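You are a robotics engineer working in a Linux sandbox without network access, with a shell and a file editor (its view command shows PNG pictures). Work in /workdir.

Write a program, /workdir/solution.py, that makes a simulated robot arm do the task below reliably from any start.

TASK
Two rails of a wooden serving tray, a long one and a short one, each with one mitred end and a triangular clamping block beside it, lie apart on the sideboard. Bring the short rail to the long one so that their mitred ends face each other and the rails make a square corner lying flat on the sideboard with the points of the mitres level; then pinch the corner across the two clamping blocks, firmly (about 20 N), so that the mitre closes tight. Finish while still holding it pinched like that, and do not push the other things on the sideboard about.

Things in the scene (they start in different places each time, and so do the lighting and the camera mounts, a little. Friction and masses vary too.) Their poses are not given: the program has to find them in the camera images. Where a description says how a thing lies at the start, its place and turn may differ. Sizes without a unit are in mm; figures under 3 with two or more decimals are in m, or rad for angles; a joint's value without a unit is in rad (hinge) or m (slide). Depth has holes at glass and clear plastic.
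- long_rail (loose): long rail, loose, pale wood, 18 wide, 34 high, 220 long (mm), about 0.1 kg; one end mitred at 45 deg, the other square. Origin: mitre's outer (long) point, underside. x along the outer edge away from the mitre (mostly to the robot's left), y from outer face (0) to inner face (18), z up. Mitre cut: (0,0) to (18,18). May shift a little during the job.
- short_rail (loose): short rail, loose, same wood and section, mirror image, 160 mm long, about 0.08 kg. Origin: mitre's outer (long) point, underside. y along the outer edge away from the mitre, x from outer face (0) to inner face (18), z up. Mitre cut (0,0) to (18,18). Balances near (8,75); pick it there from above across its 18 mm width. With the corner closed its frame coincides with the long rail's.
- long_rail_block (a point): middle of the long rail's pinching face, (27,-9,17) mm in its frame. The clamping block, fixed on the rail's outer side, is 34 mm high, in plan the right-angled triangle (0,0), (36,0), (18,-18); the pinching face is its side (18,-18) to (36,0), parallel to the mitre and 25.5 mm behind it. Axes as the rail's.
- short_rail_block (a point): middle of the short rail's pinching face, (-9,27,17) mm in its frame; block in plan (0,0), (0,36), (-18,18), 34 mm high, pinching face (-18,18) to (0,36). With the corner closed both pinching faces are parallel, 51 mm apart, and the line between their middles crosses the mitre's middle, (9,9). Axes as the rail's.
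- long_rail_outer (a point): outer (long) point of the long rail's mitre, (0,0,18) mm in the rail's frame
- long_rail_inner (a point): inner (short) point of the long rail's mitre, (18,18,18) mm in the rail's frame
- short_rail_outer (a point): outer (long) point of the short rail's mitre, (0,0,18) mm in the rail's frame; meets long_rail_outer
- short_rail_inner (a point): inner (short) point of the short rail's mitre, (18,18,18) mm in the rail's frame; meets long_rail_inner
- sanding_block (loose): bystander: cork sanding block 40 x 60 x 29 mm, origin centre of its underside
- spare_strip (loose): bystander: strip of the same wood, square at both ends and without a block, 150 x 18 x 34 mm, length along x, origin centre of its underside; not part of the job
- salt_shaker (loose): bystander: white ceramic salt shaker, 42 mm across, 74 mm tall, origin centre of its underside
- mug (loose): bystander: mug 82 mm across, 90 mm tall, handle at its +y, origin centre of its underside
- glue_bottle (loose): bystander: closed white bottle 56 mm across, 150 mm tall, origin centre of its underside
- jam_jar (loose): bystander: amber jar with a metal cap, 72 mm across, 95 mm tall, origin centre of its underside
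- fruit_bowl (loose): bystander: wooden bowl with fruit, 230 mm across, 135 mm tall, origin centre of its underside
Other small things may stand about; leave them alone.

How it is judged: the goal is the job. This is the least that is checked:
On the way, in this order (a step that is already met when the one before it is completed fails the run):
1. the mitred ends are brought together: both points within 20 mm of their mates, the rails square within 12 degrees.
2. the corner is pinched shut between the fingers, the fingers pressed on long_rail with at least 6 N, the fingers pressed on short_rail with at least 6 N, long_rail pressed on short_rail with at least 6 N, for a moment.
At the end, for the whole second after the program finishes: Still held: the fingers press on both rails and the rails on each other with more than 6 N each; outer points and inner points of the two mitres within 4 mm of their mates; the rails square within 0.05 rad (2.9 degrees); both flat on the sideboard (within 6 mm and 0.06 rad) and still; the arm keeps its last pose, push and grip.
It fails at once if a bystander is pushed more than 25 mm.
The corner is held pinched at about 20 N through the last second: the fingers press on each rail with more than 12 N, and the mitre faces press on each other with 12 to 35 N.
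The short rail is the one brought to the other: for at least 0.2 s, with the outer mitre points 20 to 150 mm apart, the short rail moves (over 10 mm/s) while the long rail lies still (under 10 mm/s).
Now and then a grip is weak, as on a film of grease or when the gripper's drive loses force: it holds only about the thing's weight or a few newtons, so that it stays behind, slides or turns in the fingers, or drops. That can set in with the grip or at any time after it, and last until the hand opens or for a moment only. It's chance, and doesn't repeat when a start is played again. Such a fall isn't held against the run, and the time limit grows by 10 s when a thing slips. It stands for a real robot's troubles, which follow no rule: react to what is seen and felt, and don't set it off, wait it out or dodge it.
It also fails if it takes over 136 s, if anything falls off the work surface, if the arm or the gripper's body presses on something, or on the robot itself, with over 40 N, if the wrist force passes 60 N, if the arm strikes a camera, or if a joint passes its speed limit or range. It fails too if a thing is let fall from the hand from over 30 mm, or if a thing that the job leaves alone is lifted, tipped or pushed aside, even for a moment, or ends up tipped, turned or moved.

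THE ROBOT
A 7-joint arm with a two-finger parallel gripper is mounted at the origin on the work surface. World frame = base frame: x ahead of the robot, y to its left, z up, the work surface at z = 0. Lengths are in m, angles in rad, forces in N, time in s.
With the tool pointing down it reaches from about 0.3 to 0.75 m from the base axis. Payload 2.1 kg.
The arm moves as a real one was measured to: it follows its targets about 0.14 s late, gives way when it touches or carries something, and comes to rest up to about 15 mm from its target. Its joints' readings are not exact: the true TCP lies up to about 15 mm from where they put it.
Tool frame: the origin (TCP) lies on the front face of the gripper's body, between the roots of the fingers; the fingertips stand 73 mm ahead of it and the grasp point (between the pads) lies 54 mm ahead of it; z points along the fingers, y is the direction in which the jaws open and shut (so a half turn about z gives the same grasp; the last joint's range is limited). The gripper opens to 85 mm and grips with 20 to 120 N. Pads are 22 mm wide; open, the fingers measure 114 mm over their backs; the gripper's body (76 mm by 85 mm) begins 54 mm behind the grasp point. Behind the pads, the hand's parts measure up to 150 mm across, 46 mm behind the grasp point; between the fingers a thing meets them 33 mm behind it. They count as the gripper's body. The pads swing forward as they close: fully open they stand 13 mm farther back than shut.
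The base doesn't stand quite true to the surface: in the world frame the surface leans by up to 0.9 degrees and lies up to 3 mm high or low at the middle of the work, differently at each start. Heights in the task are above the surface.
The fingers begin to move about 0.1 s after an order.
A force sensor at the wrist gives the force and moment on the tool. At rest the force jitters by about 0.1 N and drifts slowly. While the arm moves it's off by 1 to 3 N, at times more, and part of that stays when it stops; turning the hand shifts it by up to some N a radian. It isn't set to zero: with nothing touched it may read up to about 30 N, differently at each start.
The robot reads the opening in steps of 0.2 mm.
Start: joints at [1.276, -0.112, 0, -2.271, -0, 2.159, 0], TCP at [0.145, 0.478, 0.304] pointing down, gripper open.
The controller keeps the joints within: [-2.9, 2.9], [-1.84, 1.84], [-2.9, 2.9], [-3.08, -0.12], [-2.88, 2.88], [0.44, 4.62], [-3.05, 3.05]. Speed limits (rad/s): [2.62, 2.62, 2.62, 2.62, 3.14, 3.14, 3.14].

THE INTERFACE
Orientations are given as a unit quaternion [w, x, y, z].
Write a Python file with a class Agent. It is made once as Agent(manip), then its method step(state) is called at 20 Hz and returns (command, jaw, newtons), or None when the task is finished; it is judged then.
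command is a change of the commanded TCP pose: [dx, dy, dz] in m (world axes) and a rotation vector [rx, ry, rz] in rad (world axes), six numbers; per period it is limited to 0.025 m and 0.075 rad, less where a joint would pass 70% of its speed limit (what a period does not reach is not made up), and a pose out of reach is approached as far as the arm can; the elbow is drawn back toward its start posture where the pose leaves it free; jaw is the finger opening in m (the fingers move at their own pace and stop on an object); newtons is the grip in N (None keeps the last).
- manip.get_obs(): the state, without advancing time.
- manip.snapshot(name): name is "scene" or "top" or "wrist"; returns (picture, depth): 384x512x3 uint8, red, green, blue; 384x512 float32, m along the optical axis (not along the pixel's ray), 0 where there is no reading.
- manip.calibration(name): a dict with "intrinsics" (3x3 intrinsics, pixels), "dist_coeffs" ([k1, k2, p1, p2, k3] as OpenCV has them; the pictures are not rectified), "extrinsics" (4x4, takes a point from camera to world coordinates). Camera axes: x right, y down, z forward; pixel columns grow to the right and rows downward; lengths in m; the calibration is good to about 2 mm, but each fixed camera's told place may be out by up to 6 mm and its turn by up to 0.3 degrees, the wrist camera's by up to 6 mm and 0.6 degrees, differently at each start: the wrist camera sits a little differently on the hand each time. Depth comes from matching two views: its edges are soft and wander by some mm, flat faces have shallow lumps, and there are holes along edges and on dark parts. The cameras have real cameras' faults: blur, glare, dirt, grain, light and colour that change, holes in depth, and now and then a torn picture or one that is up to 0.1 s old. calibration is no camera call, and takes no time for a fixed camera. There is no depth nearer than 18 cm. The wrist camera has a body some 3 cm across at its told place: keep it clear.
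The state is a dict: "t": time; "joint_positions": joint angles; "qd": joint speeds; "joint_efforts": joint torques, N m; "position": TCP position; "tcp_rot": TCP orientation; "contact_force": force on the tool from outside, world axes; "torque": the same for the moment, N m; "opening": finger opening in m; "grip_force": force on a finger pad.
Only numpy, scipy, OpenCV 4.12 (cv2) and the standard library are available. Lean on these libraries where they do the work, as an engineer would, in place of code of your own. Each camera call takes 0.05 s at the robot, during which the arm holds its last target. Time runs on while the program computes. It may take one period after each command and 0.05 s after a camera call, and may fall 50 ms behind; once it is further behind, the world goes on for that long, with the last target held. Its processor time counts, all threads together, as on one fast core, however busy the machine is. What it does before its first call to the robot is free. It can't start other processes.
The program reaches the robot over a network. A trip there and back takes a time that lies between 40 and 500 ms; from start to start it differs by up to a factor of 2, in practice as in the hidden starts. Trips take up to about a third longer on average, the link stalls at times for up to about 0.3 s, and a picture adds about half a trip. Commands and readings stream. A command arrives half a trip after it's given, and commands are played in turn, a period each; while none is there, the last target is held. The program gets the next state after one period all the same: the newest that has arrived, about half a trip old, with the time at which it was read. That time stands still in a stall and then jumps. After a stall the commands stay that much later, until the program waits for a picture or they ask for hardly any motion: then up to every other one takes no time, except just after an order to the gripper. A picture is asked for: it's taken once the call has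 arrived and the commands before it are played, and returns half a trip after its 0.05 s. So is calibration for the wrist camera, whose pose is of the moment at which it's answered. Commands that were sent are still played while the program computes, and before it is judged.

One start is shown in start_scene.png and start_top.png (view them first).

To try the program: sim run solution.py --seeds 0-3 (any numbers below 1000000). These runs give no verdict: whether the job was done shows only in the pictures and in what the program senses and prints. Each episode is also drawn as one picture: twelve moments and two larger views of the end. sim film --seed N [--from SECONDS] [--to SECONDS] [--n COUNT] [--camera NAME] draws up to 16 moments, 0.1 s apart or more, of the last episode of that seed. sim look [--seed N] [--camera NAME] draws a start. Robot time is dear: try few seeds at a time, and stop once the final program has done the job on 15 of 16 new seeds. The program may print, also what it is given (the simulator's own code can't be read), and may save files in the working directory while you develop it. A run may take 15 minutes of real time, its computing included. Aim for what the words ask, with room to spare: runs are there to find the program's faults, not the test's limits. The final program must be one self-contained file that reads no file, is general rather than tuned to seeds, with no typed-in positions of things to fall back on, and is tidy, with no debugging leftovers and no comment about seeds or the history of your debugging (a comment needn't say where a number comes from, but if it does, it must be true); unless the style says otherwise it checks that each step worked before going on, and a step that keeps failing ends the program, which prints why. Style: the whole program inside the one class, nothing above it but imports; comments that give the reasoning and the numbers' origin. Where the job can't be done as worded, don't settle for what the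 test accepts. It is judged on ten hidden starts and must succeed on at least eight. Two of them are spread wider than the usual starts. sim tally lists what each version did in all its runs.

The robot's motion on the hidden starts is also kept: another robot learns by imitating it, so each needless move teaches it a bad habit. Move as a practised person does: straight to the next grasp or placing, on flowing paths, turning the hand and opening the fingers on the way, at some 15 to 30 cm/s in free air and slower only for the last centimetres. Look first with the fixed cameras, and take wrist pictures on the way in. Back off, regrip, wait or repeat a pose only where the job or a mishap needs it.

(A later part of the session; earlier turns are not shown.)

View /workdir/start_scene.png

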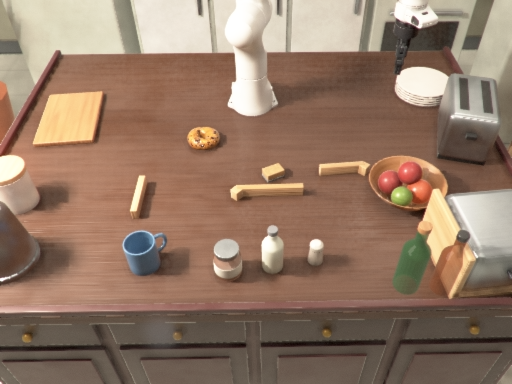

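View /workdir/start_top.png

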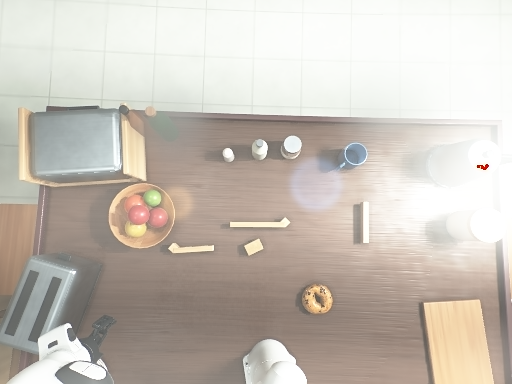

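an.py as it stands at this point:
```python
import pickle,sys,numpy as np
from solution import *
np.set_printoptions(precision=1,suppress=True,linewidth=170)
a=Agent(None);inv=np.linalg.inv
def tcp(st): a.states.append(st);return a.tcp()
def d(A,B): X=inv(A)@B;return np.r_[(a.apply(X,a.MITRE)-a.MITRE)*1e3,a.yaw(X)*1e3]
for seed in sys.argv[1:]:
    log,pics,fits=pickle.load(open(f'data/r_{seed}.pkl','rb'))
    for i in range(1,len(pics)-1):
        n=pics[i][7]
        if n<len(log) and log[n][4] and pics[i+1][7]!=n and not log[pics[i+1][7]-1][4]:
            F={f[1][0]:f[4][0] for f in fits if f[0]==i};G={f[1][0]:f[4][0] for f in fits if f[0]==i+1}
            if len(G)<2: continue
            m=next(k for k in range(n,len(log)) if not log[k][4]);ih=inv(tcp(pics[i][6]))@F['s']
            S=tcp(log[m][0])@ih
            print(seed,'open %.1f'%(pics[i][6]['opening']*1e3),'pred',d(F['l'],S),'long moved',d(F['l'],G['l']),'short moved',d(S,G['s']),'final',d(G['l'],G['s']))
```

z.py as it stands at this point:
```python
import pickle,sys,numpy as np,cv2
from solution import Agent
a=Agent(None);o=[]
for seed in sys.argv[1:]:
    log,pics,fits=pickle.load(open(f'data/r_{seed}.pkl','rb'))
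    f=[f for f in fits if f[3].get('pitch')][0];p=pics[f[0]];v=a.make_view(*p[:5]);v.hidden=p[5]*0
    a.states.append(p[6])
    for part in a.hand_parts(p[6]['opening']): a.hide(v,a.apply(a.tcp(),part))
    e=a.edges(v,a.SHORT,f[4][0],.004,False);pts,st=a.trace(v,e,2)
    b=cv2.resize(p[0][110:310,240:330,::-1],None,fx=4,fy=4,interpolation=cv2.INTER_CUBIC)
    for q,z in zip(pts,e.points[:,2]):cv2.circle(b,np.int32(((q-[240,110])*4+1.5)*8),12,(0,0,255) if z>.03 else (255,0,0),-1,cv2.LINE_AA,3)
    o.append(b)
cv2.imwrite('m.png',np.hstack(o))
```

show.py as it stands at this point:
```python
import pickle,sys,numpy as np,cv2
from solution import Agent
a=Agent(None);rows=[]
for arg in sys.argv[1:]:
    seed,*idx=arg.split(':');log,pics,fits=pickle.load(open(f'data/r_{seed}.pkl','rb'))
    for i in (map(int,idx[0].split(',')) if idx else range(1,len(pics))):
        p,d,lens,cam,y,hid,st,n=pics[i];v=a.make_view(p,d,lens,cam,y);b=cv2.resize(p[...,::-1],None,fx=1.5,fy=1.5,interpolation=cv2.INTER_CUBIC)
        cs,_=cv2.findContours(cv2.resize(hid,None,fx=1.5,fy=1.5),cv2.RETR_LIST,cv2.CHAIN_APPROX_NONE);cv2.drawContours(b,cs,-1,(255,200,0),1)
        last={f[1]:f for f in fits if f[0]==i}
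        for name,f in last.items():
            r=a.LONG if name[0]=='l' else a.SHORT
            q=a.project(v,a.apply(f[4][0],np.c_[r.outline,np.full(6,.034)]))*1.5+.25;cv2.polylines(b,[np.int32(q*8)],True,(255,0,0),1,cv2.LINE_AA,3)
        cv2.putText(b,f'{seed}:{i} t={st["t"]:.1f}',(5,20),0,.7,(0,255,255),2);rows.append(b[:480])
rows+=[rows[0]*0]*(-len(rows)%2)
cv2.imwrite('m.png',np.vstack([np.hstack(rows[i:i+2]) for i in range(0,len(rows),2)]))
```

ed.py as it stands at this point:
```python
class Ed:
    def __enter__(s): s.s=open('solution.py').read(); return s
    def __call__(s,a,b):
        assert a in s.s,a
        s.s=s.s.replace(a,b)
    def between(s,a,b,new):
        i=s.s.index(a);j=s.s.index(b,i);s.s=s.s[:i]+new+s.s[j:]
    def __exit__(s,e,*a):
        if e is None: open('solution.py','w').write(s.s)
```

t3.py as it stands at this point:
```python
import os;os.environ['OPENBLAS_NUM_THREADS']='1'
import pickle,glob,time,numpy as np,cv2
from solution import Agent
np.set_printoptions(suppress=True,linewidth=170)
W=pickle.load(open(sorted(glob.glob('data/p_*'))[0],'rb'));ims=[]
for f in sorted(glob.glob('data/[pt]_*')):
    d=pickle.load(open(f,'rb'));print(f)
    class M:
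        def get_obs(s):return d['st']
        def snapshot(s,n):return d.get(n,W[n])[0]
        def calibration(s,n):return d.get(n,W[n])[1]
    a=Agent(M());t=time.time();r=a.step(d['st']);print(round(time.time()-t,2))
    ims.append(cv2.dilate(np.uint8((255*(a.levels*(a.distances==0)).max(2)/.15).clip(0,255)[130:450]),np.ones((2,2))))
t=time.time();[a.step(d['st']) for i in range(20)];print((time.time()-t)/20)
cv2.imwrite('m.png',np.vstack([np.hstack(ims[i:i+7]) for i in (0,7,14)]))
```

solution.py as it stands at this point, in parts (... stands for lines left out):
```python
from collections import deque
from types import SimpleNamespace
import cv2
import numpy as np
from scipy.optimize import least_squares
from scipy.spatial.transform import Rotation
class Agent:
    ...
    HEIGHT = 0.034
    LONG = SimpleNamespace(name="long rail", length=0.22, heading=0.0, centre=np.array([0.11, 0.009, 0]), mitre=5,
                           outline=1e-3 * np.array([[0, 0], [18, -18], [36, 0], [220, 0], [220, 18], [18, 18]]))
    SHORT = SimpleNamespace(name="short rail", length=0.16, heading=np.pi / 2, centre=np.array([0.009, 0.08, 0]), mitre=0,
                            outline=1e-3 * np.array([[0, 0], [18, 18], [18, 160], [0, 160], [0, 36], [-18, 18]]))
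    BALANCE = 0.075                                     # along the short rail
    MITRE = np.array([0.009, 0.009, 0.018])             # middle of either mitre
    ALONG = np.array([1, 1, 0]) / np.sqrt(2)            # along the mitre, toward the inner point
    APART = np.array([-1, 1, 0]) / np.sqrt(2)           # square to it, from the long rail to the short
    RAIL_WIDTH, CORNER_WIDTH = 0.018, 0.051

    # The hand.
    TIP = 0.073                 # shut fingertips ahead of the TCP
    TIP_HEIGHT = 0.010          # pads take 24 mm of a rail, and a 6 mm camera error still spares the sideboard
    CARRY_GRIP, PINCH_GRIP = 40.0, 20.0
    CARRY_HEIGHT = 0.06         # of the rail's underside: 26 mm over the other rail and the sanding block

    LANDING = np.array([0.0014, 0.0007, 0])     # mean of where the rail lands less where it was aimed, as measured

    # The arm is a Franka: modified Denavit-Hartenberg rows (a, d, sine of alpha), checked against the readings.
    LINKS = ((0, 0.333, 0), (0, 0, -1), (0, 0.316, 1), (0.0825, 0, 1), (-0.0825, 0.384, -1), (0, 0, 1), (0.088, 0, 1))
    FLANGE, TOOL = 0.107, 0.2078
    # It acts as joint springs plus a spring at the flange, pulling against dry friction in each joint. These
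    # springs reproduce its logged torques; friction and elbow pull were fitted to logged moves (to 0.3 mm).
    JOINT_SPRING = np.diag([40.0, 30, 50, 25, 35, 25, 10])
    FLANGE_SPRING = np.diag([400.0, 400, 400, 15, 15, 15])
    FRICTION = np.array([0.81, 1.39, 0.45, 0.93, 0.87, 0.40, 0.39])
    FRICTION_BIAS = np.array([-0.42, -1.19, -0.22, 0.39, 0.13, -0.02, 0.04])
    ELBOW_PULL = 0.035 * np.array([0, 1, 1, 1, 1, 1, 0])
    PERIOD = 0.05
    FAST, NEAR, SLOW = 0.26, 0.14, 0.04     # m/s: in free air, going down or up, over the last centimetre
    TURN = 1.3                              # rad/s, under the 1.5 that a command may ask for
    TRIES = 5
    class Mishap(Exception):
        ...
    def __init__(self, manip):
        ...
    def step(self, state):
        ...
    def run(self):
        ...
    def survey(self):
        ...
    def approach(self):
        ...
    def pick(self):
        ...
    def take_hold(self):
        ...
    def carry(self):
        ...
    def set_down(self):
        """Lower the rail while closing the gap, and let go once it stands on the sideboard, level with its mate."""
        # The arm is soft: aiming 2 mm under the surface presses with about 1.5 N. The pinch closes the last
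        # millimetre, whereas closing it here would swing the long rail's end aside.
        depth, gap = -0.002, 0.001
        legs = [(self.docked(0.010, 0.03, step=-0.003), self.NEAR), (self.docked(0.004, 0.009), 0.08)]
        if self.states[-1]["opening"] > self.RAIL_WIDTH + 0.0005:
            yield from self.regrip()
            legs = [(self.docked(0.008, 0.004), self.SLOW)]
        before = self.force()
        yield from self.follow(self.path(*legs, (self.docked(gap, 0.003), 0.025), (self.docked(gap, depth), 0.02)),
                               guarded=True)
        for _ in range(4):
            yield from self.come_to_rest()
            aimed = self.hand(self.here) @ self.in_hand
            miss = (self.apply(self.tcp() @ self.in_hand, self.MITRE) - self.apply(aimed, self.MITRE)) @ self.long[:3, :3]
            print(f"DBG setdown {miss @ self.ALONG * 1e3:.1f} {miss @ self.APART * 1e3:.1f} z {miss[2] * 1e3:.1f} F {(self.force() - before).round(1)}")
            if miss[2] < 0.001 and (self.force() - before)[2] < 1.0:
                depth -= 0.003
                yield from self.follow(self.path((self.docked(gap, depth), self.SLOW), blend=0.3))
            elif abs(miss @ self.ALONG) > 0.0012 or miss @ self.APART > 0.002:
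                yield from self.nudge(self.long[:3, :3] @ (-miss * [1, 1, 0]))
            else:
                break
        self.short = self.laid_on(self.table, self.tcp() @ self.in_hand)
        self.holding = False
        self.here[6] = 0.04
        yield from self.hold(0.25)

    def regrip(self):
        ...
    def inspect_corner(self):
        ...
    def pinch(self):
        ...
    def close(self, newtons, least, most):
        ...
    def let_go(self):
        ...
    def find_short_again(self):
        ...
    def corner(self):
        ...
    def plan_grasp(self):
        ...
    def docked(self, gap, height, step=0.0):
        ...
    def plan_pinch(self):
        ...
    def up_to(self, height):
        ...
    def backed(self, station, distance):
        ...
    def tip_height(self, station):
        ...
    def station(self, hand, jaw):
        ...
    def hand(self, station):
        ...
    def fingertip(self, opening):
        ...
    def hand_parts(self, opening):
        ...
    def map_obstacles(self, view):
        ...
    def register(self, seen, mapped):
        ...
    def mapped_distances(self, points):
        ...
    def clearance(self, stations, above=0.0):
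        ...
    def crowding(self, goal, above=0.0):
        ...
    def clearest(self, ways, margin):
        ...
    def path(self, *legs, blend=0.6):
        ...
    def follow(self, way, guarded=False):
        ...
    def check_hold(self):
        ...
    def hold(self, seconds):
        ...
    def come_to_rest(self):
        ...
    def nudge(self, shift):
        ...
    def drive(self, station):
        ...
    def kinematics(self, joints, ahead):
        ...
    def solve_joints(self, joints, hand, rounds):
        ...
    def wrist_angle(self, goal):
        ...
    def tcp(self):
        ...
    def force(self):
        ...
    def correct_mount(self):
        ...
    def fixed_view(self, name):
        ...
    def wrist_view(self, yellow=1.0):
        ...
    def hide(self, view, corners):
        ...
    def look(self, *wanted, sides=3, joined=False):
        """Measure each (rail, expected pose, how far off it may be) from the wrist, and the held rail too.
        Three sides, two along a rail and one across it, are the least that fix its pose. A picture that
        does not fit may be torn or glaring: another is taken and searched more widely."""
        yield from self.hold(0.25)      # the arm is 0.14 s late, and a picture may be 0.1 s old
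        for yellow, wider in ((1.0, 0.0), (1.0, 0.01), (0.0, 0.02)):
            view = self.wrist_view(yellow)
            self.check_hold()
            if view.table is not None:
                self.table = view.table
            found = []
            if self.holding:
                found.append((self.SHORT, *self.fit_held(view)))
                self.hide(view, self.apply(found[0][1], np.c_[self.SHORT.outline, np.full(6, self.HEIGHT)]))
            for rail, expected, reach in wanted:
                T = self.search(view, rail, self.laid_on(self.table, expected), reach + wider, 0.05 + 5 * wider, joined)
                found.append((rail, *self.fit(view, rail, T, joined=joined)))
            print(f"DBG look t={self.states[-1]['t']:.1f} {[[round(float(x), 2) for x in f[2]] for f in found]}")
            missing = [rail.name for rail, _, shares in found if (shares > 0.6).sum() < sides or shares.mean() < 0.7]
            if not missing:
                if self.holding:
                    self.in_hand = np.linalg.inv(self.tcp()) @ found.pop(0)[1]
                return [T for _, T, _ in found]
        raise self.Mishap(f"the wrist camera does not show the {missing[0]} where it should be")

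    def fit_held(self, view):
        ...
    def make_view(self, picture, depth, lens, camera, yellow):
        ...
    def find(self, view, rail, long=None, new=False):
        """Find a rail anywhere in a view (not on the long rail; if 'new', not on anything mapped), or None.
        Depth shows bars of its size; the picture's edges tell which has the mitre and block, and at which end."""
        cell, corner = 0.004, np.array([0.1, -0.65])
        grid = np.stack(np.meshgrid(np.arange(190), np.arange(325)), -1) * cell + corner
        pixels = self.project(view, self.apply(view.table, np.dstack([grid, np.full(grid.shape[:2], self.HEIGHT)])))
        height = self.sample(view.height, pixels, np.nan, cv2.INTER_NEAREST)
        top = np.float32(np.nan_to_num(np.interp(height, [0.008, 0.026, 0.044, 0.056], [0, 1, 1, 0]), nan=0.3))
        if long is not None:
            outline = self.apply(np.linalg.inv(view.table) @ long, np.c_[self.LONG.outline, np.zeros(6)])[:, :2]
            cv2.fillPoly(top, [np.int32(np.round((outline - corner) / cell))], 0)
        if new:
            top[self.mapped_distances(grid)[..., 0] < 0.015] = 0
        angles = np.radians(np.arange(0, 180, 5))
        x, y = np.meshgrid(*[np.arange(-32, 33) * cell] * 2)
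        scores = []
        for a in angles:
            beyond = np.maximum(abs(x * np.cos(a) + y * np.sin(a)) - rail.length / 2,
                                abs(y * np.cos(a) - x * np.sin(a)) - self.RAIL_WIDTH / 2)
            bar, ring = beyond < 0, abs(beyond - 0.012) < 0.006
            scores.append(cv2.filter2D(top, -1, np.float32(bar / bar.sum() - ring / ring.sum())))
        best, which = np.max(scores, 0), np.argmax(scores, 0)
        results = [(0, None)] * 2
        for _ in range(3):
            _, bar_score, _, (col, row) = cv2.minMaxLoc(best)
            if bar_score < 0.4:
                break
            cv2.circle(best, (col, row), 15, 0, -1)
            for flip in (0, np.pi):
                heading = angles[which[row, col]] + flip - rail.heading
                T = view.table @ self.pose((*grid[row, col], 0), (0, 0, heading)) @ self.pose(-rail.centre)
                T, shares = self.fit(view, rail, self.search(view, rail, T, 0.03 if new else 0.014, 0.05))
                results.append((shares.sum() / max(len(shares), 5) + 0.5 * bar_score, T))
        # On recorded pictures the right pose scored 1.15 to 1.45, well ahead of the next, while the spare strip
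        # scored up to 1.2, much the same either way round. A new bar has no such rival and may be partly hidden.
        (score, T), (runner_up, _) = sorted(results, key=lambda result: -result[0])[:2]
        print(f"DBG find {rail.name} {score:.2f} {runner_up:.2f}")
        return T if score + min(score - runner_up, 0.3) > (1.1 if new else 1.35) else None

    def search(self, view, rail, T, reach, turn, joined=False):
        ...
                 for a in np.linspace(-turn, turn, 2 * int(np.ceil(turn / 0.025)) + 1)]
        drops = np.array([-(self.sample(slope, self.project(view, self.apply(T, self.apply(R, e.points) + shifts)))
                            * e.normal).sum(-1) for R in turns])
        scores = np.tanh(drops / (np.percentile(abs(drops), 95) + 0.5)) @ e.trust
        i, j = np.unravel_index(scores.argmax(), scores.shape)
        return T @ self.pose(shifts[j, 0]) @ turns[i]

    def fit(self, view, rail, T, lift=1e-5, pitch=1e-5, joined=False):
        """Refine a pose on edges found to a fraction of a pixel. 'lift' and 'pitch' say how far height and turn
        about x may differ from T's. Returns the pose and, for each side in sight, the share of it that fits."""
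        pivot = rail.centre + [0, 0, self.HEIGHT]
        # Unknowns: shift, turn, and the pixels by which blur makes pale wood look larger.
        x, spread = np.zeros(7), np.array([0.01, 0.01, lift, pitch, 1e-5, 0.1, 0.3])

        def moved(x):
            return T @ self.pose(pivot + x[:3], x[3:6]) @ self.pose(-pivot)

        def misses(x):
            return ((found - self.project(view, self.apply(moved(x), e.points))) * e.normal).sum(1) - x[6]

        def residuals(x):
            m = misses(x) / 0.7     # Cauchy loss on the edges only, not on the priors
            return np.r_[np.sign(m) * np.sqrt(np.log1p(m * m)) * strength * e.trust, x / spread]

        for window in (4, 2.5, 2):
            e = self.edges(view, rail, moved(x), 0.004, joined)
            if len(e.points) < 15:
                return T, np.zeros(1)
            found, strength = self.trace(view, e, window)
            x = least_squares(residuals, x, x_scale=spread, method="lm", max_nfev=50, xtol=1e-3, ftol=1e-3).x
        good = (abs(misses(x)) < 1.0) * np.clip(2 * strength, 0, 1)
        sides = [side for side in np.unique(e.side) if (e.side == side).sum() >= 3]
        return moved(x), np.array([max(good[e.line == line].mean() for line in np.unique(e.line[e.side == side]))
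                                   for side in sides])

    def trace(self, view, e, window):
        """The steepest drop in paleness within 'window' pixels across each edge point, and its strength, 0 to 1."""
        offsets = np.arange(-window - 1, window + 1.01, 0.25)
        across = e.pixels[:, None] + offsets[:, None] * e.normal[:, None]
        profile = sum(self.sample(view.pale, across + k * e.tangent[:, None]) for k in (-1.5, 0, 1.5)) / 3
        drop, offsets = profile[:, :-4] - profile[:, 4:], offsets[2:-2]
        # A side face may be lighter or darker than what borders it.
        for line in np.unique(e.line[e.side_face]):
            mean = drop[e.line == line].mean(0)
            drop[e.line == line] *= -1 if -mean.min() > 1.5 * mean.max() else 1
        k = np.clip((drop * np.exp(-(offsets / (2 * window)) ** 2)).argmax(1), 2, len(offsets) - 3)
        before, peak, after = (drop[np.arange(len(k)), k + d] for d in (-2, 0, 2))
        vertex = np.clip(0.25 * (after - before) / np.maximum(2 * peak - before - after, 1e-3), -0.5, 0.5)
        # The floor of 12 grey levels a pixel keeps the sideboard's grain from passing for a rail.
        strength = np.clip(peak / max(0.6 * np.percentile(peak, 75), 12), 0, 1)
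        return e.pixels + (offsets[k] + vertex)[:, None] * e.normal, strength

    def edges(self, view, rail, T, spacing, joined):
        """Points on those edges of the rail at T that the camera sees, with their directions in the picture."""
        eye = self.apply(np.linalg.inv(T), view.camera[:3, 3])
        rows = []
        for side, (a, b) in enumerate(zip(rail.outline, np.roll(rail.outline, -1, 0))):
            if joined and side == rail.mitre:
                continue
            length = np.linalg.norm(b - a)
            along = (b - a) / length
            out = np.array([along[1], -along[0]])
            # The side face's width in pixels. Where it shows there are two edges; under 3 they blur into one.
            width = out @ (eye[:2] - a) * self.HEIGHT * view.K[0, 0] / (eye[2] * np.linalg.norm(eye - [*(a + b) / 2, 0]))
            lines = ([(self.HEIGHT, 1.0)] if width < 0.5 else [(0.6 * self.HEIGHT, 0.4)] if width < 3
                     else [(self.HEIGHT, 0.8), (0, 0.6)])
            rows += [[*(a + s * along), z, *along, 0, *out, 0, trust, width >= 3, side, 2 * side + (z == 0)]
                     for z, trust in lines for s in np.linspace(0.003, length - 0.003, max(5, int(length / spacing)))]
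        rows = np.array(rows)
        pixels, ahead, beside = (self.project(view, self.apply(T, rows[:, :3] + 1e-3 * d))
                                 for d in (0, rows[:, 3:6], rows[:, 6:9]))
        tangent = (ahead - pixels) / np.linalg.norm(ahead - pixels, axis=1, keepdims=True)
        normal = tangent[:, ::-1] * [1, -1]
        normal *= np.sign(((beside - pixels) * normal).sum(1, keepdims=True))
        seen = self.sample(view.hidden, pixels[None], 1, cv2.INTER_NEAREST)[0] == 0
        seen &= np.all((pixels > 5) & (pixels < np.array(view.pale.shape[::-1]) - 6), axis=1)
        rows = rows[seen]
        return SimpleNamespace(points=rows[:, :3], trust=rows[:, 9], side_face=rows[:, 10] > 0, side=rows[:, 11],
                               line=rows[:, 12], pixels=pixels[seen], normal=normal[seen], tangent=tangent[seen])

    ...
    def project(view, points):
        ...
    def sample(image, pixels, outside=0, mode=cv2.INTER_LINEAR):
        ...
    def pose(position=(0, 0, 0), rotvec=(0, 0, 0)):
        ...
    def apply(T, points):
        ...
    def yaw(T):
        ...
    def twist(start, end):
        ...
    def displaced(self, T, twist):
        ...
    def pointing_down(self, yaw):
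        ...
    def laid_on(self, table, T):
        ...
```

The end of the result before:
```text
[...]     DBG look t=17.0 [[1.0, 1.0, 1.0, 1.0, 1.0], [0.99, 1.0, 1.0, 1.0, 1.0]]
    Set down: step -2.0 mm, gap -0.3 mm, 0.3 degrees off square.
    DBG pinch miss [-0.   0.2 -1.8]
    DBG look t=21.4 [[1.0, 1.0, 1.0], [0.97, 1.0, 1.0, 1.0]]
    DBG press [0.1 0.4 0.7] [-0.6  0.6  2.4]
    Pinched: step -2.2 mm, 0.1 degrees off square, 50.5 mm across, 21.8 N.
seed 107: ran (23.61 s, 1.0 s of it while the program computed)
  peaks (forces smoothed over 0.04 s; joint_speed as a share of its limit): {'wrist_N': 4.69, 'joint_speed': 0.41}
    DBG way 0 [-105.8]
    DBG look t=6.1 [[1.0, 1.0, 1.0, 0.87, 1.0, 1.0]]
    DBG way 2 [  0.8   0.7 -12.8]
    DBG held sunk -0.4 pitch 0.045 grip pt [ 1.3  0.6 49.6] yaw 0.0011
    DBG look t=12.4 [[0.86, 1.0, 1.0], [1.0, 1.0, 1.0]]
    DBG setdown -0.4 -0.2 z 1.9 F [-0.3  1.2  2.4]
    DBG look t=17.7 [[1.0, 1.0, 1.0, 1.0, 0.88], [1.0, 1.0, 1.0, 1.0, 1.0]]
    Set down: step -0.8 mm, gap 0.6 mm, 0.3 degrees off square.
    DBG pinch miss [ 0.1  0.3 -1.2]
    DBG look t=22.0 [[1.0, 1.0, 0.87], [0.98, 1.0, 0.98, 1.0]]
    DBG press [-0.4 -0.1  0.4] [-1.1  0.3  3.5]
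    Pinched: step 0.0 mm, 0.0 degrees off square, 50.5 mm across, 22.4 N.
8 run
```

```bash
cd /workdir; python3 an.py 101 102 103 104 106 107; python3 z.py 100 105 102 106 101 104; cp m.png m2.png; python3 show.py 100:2 105:2 102:2 106:2
```

View /workdir/m2.png

View /workdir/m.png

```text
101 open 17.4 pred [-2.7  0.  -1.   2.3] long moved [-1.5 -1.6 -0.3  0.1] short moved [ 0.6 -1.5  0.6 -2.2] final [-0.6  0.1 -0.   0.1]
102 open 17.4 pred [-2.3 -0.9 -0.   1. ] long moved [-0.9  0.5  0.8 -0.6] short moved [ 0.  -0.2  0.8 -2.5] final [-1.3 -1.6 -0.  -0.9]
103 open 17.2 pred [-3.4  0.7 -0.2  0.2] long moved [-0.6 -0.9 -0.4  2. ] short moved [ 3.  -1.  -0.3  7.8] final [ 0.2  0.5 -0.   6. ]
104 open 17.7 pred [-2.  -0.3 -0.4  0.6] long moved [-0.4 -1.8  0.9  9.2] short moved [ 1.8 -0.7  1.2  3. ] final [ 0.2  0.9 -0.  -5.7]
106 open 17.2 pred [-1.7 -1.   1.2  0.9] long moved [ 1.3 -0.8  1.5 -2.5] short moved [ 1.9 -1.4  0.3  2.5] final [-1.2 -1.6  0.   5.9]
107 open 17.4 pred [-2.2 -0.5 -0.1  0.7] long moved [ 0.4 -1.1  0.5  3.9] short moved [ 1.6 -0.7  0.6  7.9] final [-1.  -0.1 -0.   4.7]
```

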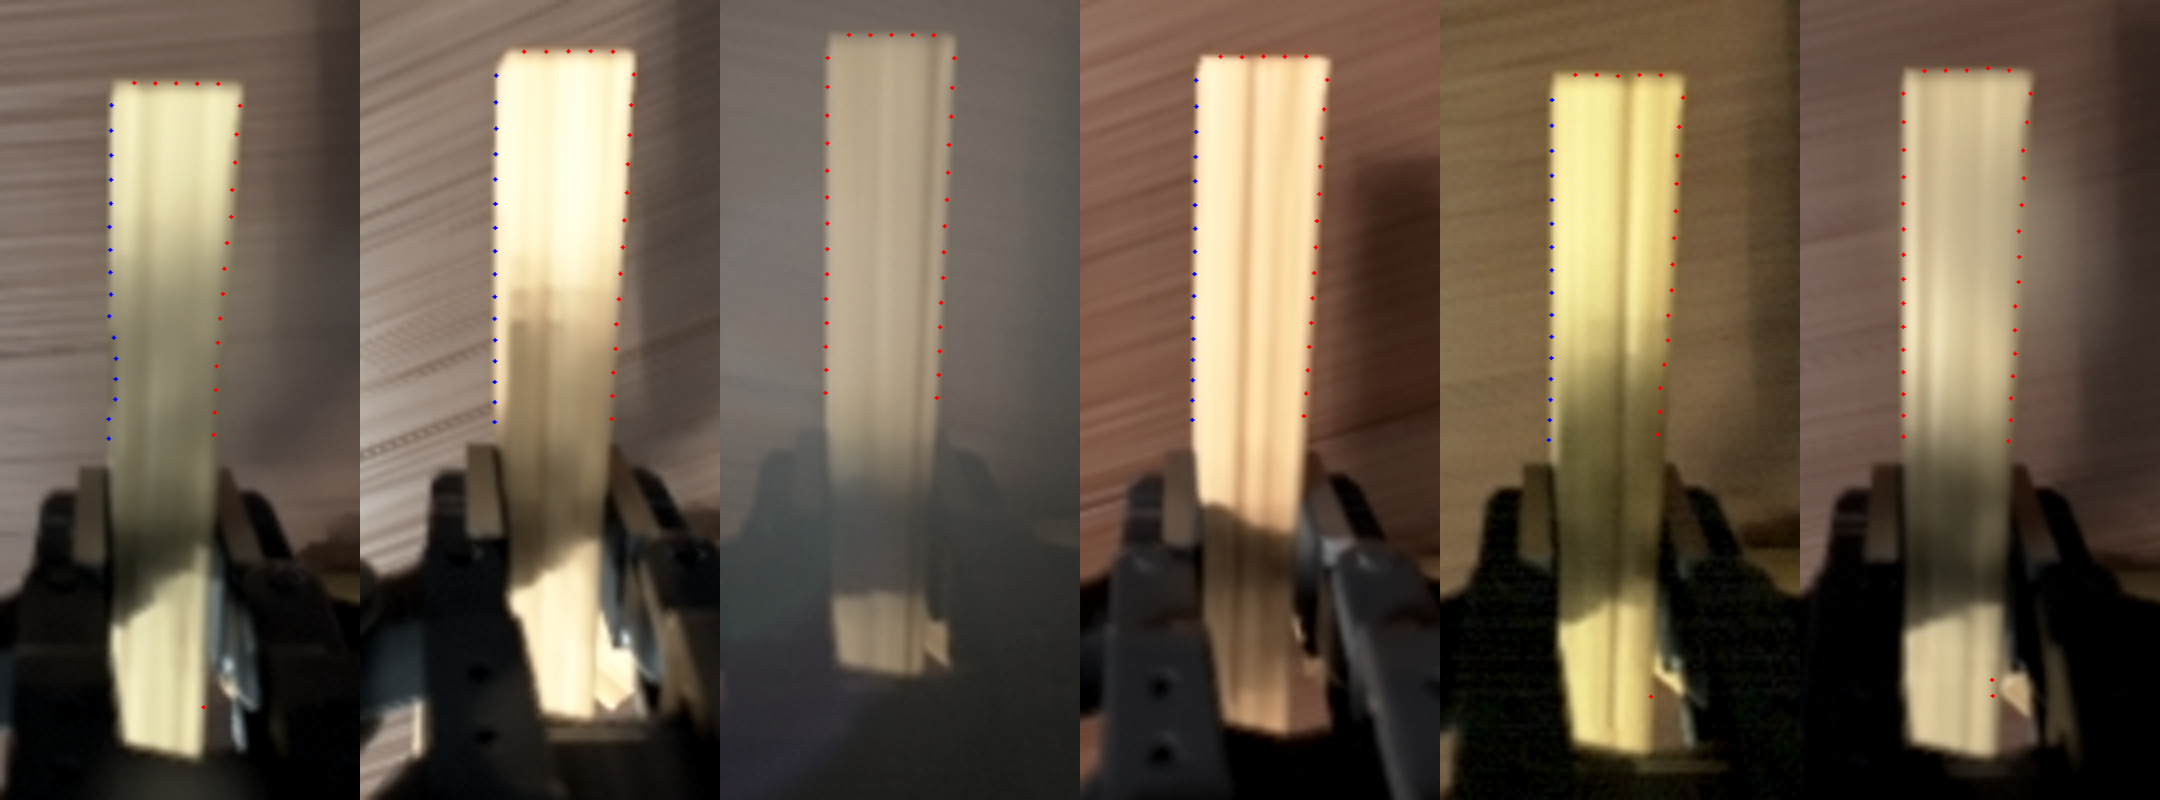

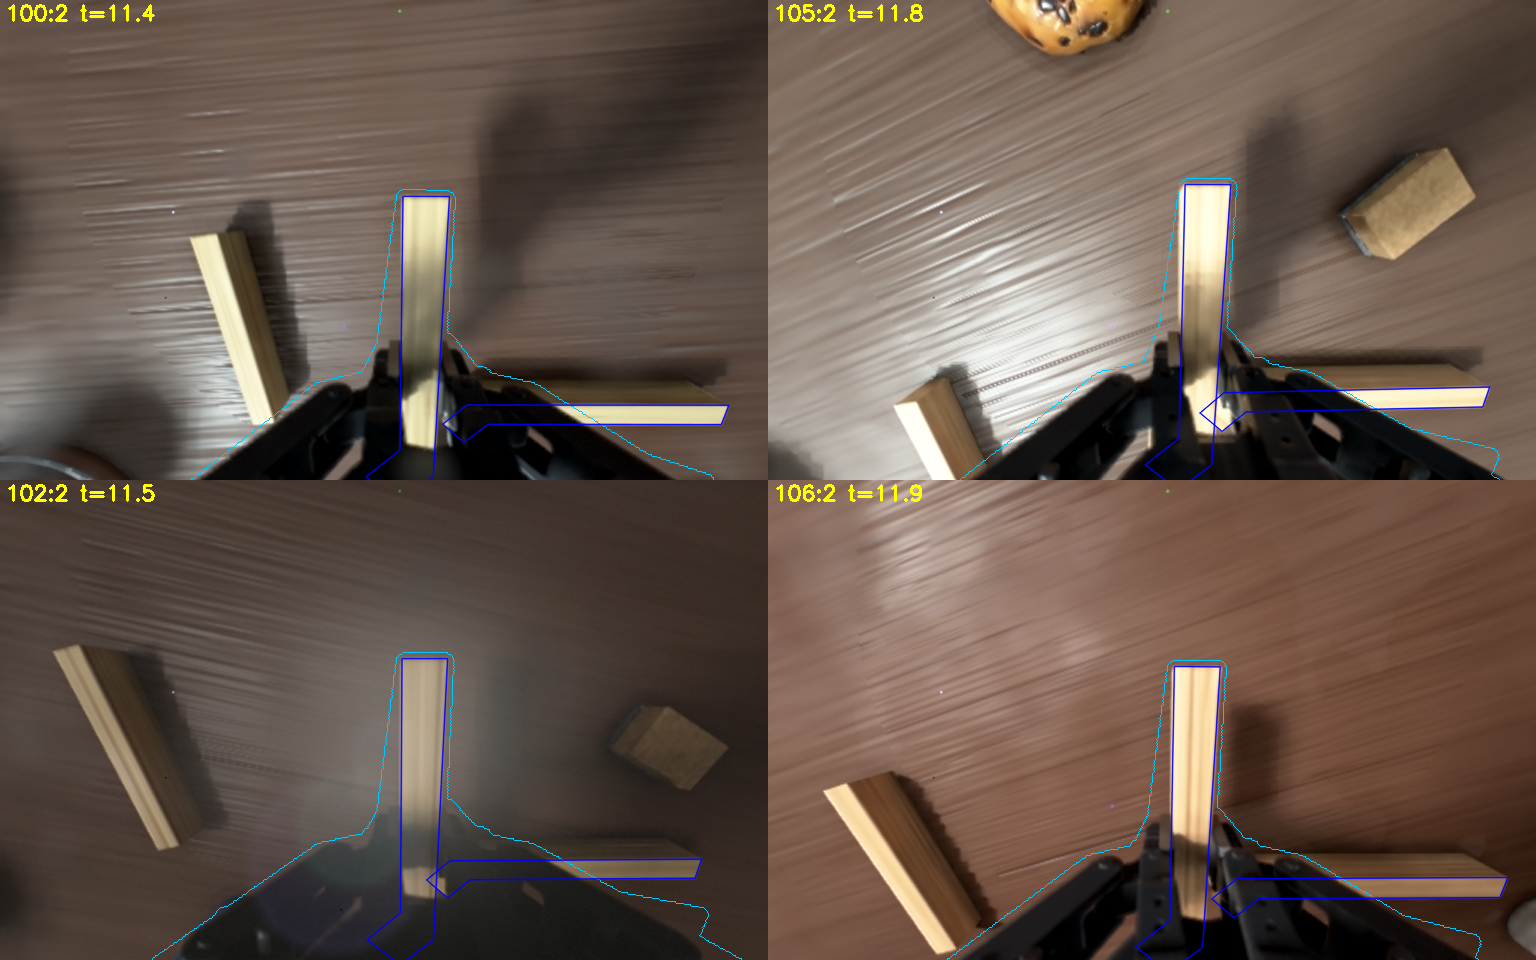

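```bash
cd /workdir; python3 - <<'E'
from ed import Ed
with Ed() as r:
    r.between("            # The side face's width in pixels.","        rows = np.array(rows)\n        pixels","""            # The side face's width in pixels. Where it shows there are two edges; under 3 they blur into one,
            # which may lie anywhere on the face. Each line is (height, uncertainty in pixels).
            width = out @ (eye[:2] - a) * self.HEIGHT * view.K[0, 0] / (eye[2] * np.linalg.norm(eye - [*(a + b) / 2, 0]))
            lines = ([(self.HEIGHT, 0.7)] if width < 0 else [(self.HEIGHT / 2, 0.7 + 0.5 * width)] if width < 3
                     else [(self.HEIGHT, 0.8), (0, 1.0)])
            rows += [[*(a + s * along), z, *along, 0, *out, 0, doubt, width >= 3, side, 2 * side + (z == 0)]
                     for z, doubt in lines for s in np.linspace(0.003, length - 0.003, max(5, int(length / spacing)))]
""")
    r("trust=rows[:, 9]","doubt=rows[:, 9]")
    r("@ e.trust","@ (1 / e.doubt)")
    r("""            m = misses(x) / 0.7     # Cauchy loss on the edges only, not on the priors
            return np.r_[np.sign(m) * np.sqrt(np.log1p(m * m)) * strength * e.trust, x / spread]""",
"""            m = misses(x) / e.doubt     # Cauchy loss on the edges only, not on the priors
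            return np.r_[np.sign(m) * np.sqrt(np.log1p(m * m)) * weight, x / spread]""")
    r("""            found, strength = self.trace(view, e, window)
""","""            found, drop = self.trace(view, e, window)
            strong = np.percentile(drop, 75)
            weight = np.clip(drop / max(0.6 * strong, 12), 0, 1)
""")
    r("""        good = (abs(misses(x)) < 1.0) * np.clip(2 * strength, 0, 1)
""","""        # An edge in the hand's shadow is faint but counts; the sideboard's grain, a few grey levels, does not.
        good = (abs(misses(x)) < e.doubt + 0.3) * np.clip(drop / max(0.15 * strong, 6), 0, 1)
""")
    r.between("        # The floor of 12 grey","    def edges(","        return e.pixels + (offsets[k] + vertex)[:, None] * e.normal, peak\n\n")
    r("across each edge point, and its strength, 0 to 1.","across each edge point: its place and its size.")
    r("if (shares > 0.6).sum() < sides or shares.mean() < 0.7]","if (shares > 0.4).sum() < sides or shares.mean() < 0.6]")
    r("[0.0014, 0.0007, 0]","[0.0014, 0.0003, 0]")
    r("depth, gap = -0.002, 0.001\n","depth, gap = -0.002, 0.0014\n")
E
cat > re.py_ <<'E'
import os;os.environ['OPENBLAS_NUM_THREADS']='1'
import pickle,glob,numpy as np
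from solution import *
a=Agent(None);inv=np.linalg.inv
for f in sorted(glob.glob('data/r_*')):
    log,pics,fits=pickle.load(open(f,'rb'));out=[]
    for i,p in enumerate(pics[:6]):
        if p[2]['intrinsics'][0,0]>200: continue
        v=a.make_view(*p[:5]);a.states.append(p[6])
        for part in a.hand_parts(p[6]['opening']): a.hide(v,a.apply(a.tcp(),part))
        for name,x in {x[1]:x for x in fits if x[0]==i}.items():
            r=a.LONG if name[0]=='l' else a.SHORT
            T,sh=a.fit(v,r,x[2],**x[3]);d=(a.apply(inv(x[4][0])@T,a.MITRE)-a.MITRE)*1e3
            out.append(f'{i}{name[0]} {(sh>.4).sum()}/{len(sh)} {np.sort(sh)[0]:.1f} {d[0]:+.1f},{d[1]:+.1f}')
    print(f[7:-4],' | '.join(out))
E
mv re.py_ refit.py; python3 refit.py; python3 t3.py | grep find | awk '{printf "%s %s/%s  ", $3,$5,$6} NR%8==0{print ""}'
```

```text
100 1s 6/6 1.0 -0.0,-0.1 | 2s 3/3 0.5 +0.1,+0.0 | 2l 3/3 1.0 +0.0,+0.0 | 3s 3/3 0.5 +0.1,+0.0 | 3l 3/3 1.0 +0.0,+0.0 | 4s 3/3 0.5 +0.1,+0.0 | 4l 3/3 1.0 +0.0,+0.0 | 5s 6/6 1.0 +0.0,+0.0
101 1s 6/6 1.0 +0.0,-0.0 | 2s 3/3 0.9 -0.2,-0.0 | 2l 3/3 1.0 +0.0,-0.0 | 3l 5/5 1.0 +0.0,-0.0 | 3s 5/5 1.0 +0.0,+0.0 | 4l 3/3 1.0 -0.0,+0.0 | 4s 4/4 1.0 -0.0,+0.0
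102 1s 6/6 1.0 -0.0,+0.0 | 2s 3/3 1.0 -0.1,-0.0 | 2l 3/3 1.0 -0.0,-0.2 | 3l 5/5 1.0 -0.0,-0.0 | 3s 5/5 0.9 +0.0,-0.0 | 4l 3/3 1.0 +0.0,+0.0 | 4s 4/4 0.9 -0.0,+0.0
103 1s 6/6 1.0 +0.1,+0.0 | 2s 3/3 1.0 +0.2,+0.0 | 2l 4/4 0.7 +0.1,-0.4 | 3l 5/5 1.0 +0.0,-0.0 | 3s 5/5 1.0 +0.0,-0.0 | 4l 3/3 1.0 -0.1,+0.0 | 4s 4/4 1.0 +0.0,-0.0
104 1s 6/6 1.0 +0.0,-0.1 | 2s 3/3 1.0 -0.1,+0.0 | 2l 3/3 1.0 +0.0,+0.1 | 3l 5/5 1.0 +0.0,+0.0 | 3s 5/5 1.0 +0.0,+0.0 | 4l 3/3 1.0 +0.0,-0.0 | 4s 4/4 1.0 -0.0,+0.0
105 1s 6/6 1.0 +0.1,-0.0 | 2s 3/3 1.0 -0.1,-0.2 | 2l 3/4 0.0 -0.1,+0.3 | 3s 3/3 1.0 -0.1,-0.2 | 3l 3/4 0.0 -0.0,+0.2 | 4s 3/3 1.0 +0.0,-0.2 | 4l 3/4 0.0 -0.1,+0.3 | 5s 6/6 1.0 +0.0,+0.0
106 1s 6/6 1.0 +0.0,+0.1 | 2s 3/3 1.0 -0.1,-0.0 | 2l 3/3 1.0 +0.0,-0.1 | 3l 5/5 1.0 -0.0,-0.0 | 3s 5/5 1.0 +0.0,-0.0 | 4l 3/3 1.0 +0.1,+0.0 | 4s 4/4 1.0 -0.0,-0.0
107 1s 6/6 1.0 +0.1,-0.2 | 2s 3/3 0.9 +0.1,+0.0 | 2l 3/3 1.0 +0.0,-0.1 | 3l 5/5 1.0 +0.0,-0.0 | 3s 5/5 1.0 +0.0,+0.0 | 4l 3/3 1.0 -0.0,+0.0 | 4s 4/4 1.0 +0.0,-0.0
11 2s 6/6 0.7 -0.0,-0.1 | 3s 3/3 0.9 +0.1,+0.0 | 3l 3/3 1.0 +0.0,+0.0 | 4l 5/5 1.0 +0.0,+0.0 | 4s 5/5 1.0 +0.0,-0.0 | 5l 3/3 1.0 -0.1,+0.0 | 5s 4/4 0.9 +0.0,+0.0
13 2s 6/6 0.7 -0.0,+0.1 | 3s 3/3 0.9 +0.1,+0.1 | 3l 3/5 0.0 +0.0,-0.2 | 4l 5/5 1.0 -0.0,-0.0 | 4s 5/5 1.0 +0.0,+0.0 | 5l 3/3 1.0 -0.1,+0.0 | 5s 3/4 0.4 +0.0,+0.0
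15 1s 6/6 0.7 -0.0,-0.0 | 2s 3/3 0.9 +0.0,+0.0 | 2l 3/3 1.0 +0.1,-0.0 | 3l 5/5 0.8 +0.0,-0.0 | 3s 5/5 1.0 +0.0,+0.0 | 4l 3/3 1.0 -0.0,+0.0 | 4s 4/4 0.6 +0.0,-0.0
2 1s 6/6 0.7 +0.0,-0.0 | 2s 3/3 1.0 +0.1,+0.0 | 2l 3/3 1.0 +0.0,+0.0 | 3l 5/5 0.5 -0.0,-0.0 | 3s 5/5 1.0 +0.0,-0.0 | 4l 3/3 1.0 -0.0,-0.1 | 4s 4/4 1.0 +0.0,-0.0
32 1s 6/6 1.0 -0.0,-0.0 | 2s 3/3 1.0 -0.2,+0.0 | 2l 3/3 1.0 -0.0,-0.1 | 3l 5/5 1.0 -0.0,-0.0 | 3s 5/5 1.0 -0.0,+0.0 | 4l 3/3 1.0 -0.1,+0.0 | 4s 4/4 0.9 +0.0,-0.0
4 1s 5/5 1.0 +0.1,+0.0 | 2l 4/4 0.4 +0.1,-1.1 | 2s 3/3 0.8 +0.1,+0.1 | 3l 5/5 1.0 +0.0,-0.0 | 3s 5/5 1.0 +0.0,-0.0 | 4l 3/3 1.0 -0.5,+0.1 | 4s 4/4 1.0 +0.0,+0.0
5 1s 6/6 1.0 -0.0,+0.0 | 2s 3/3 0.9 +0.1,+0.0 | 2l 3/3 1.0 +0.0,-0.1 | 3l 5/5 1.0 +0.0,-0.0 | 3s 5/5 1.0 +0.0,+0.0 | 4l 3/3 1.0 -0.1,+0.0 | 4s 4/4 0.8 +0.0,-0.0
long 1.41/1.02  short 1.44/1.13  long 1.44/1.09  short 1.41/1.13  long 1.42/0.95  short 1.44/1.25  long 1.44/0.99  short 1.42/1.16  
long 1.45/1.05  short 1.44/1.22  long 1.43/0.98  short 1.41/1.18  long 1.42/1.05  short 1.44/1.43  long 1.42/1.03  short 1.45/1.17  
long 1.15/0.95  short 1.44/0.99  long 1.43/1.08  short 1.43/1.23  long 1.41/0.96  short 1.45/1.17  long 1.42/1.03  short 1.42/1.17  
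long 1.43/1.05  short 1.41/1.13  long 1.42/1.03  short 1.42/1.12  long 1.45/1.10  short 1.44/1.14  long 1.43/1.05  short 1.44/1.27  
long 1.44/1.05  short 1.40/1.23  long 1.40/0.96  short 1.42/1.20  long 1.38/0.94  short 1.43/1.12  long 1.46/1.07  short 1.46/1.20  
long 1.44/1.05  short 1.41/1.19  long 1.43/0.95  short 1.42/1.16
```

```bash
cd /workdir; python3 - <<'E'
from ed import Ed
with Ed() as r:
    r.between("        # An edge in the hand's shadow is faint","        sides = [side","""        if strict:
            good = (abs(misses(x)) < 1.0) * np.clip(2 * weight, 0, 1)
        else:
            # An edge in the hand's shadow is faint but counts; the sideboard's grain, a few grey levels, does not.
            good = (abs(misses(x)) < e.doubt + 0.3) * np.clip(drop / max(0.15 * strong, 6), 0, 1)
""")
    r("pitch=1e-5, joined=False):","pitch=1e-5, joined=False, strict=False):")
    r("""Returns the pose and, for each side in sight, the share of it that fits.\"\"\"""","""Returns the pose and, for each side in sight, the share of it that fits:
        if 'strict', clearly and within a pixel, as is needed to tell one bar from another from afar.\"\"\"""")
    r("0.03 if new else 0.014, 0.05))","0.03 if new else 0.014, 0.05), strict=True)")
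E
python3 t3.py | grep find | awk '{printf "%s %s/%s  ", $3,$5,$6} NR%8==0{print ""}'
cat > t4.py <<'E'
import os;os.environ['OPENBLAS_NUM_THREADS']='1'
import pickle,glob,numpy as np
from solution import *
a=Agent(None)
for f in sorted(glob.glob('data/r_*')):
    p=pickle.load(open(f,'rb'))[1][0];v=a.make_view(*p[:5]);print(f);L=a.find(v,a.LONG);S=a.find(v,a.SHORT,L)
E
echo; python3 t4.py | paste - - -
```

```text
long 1.41/1.01  short 1.44/1.10  long 1.44/1.06  short 1.41/1.13  long 1.42/0.93  short 1.44/1.19  long 1.44/0.98  short 1.40/1.08  
long 1.45/1.05  short 1.44/1.12  long 1.43/0.98  short 1.41/1.17  long 1.42/1.02  short 1.43/1.17  long 1.42/1.03  short 1.45/1.06  
long 1.15/0.91  short 1.44/0.86  long 1.43/1.02  short 1.29/1.20  long 1.41/0.87  short 1.45/1.12  long 1.42/1.02  short 1.42/1.12  
long 1.43/1.02  short 1.41/1.09  long 1.42/1.02  short 1.42/1.03  long 1.45/1.10  short 1.44/1.14  long 1.43/1.03  short 1.44/1.14  
long 1.44/1.04  short 1.40/1.13  long 1.40/0.96  short 1.42/1.15  long 1.38/0.94  short 1.43/1.11  long 1.46/1.06  short 1.46/1.12  
long 1.44/1.05  short 1.41/1.13  long 1.43/0.95  short 1.42/1.11  
data/r_100.pkl	DBG find long rail 1.42 0.94	DBG find short rail 1.43 1.12
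data/r_101.pkl	DBG find long rail 1.43 0.97	DBG find short rail 1.44 1.12
data/r_102.pkl	DBG find long rail 1.43 1.04	DBG find short rail 1.43 1.18
data/r_103.pkl	DBG find long rail 1.41 0.97	DBG find short rail 1.43 1.04
data/r_104.pkl	DBG find long rail 1.44 1.08	DBG find short rail 1.44 1.12
data/r_105.pkl	DBG find long rail 1.45 1.00	DBG find short rail 1.44 0.95
data/r_106.pkl	DBG find long rail 1.44 1.00	DBG find short rail 1.44 1.10
data/r_107.pkl	DBG find long rail 1.44 1.01	DBG find short rail 1.43 1.11
data/r_11.pkl	DBG find long rail 1.08 0.85	DBG find short rail 1.44 0.93
data/r_13.pkl	DBG find long rail 1.43 1.03	DBG find short rail 1.34 1.19
data/r_15.pkl	DBG find long rail 1.42 0.88	DBG find short rail 1.45 1.11
data/r_2.pkl	DBG find long rail 1.44 1.05	DBG find short rail 1.44 1.13
data/r_32.pkl	DBG find long rail 1.45 1.03	DBG find short rail 1.46 1.13
data/r_4.pkl	DBG find long rail 1.42 0.97	DBG find short rail 1.41 1.13
data/r_5.pkl	DBG find long rail 1.46 1.03	DBG find short rail 1.42 1.10
```

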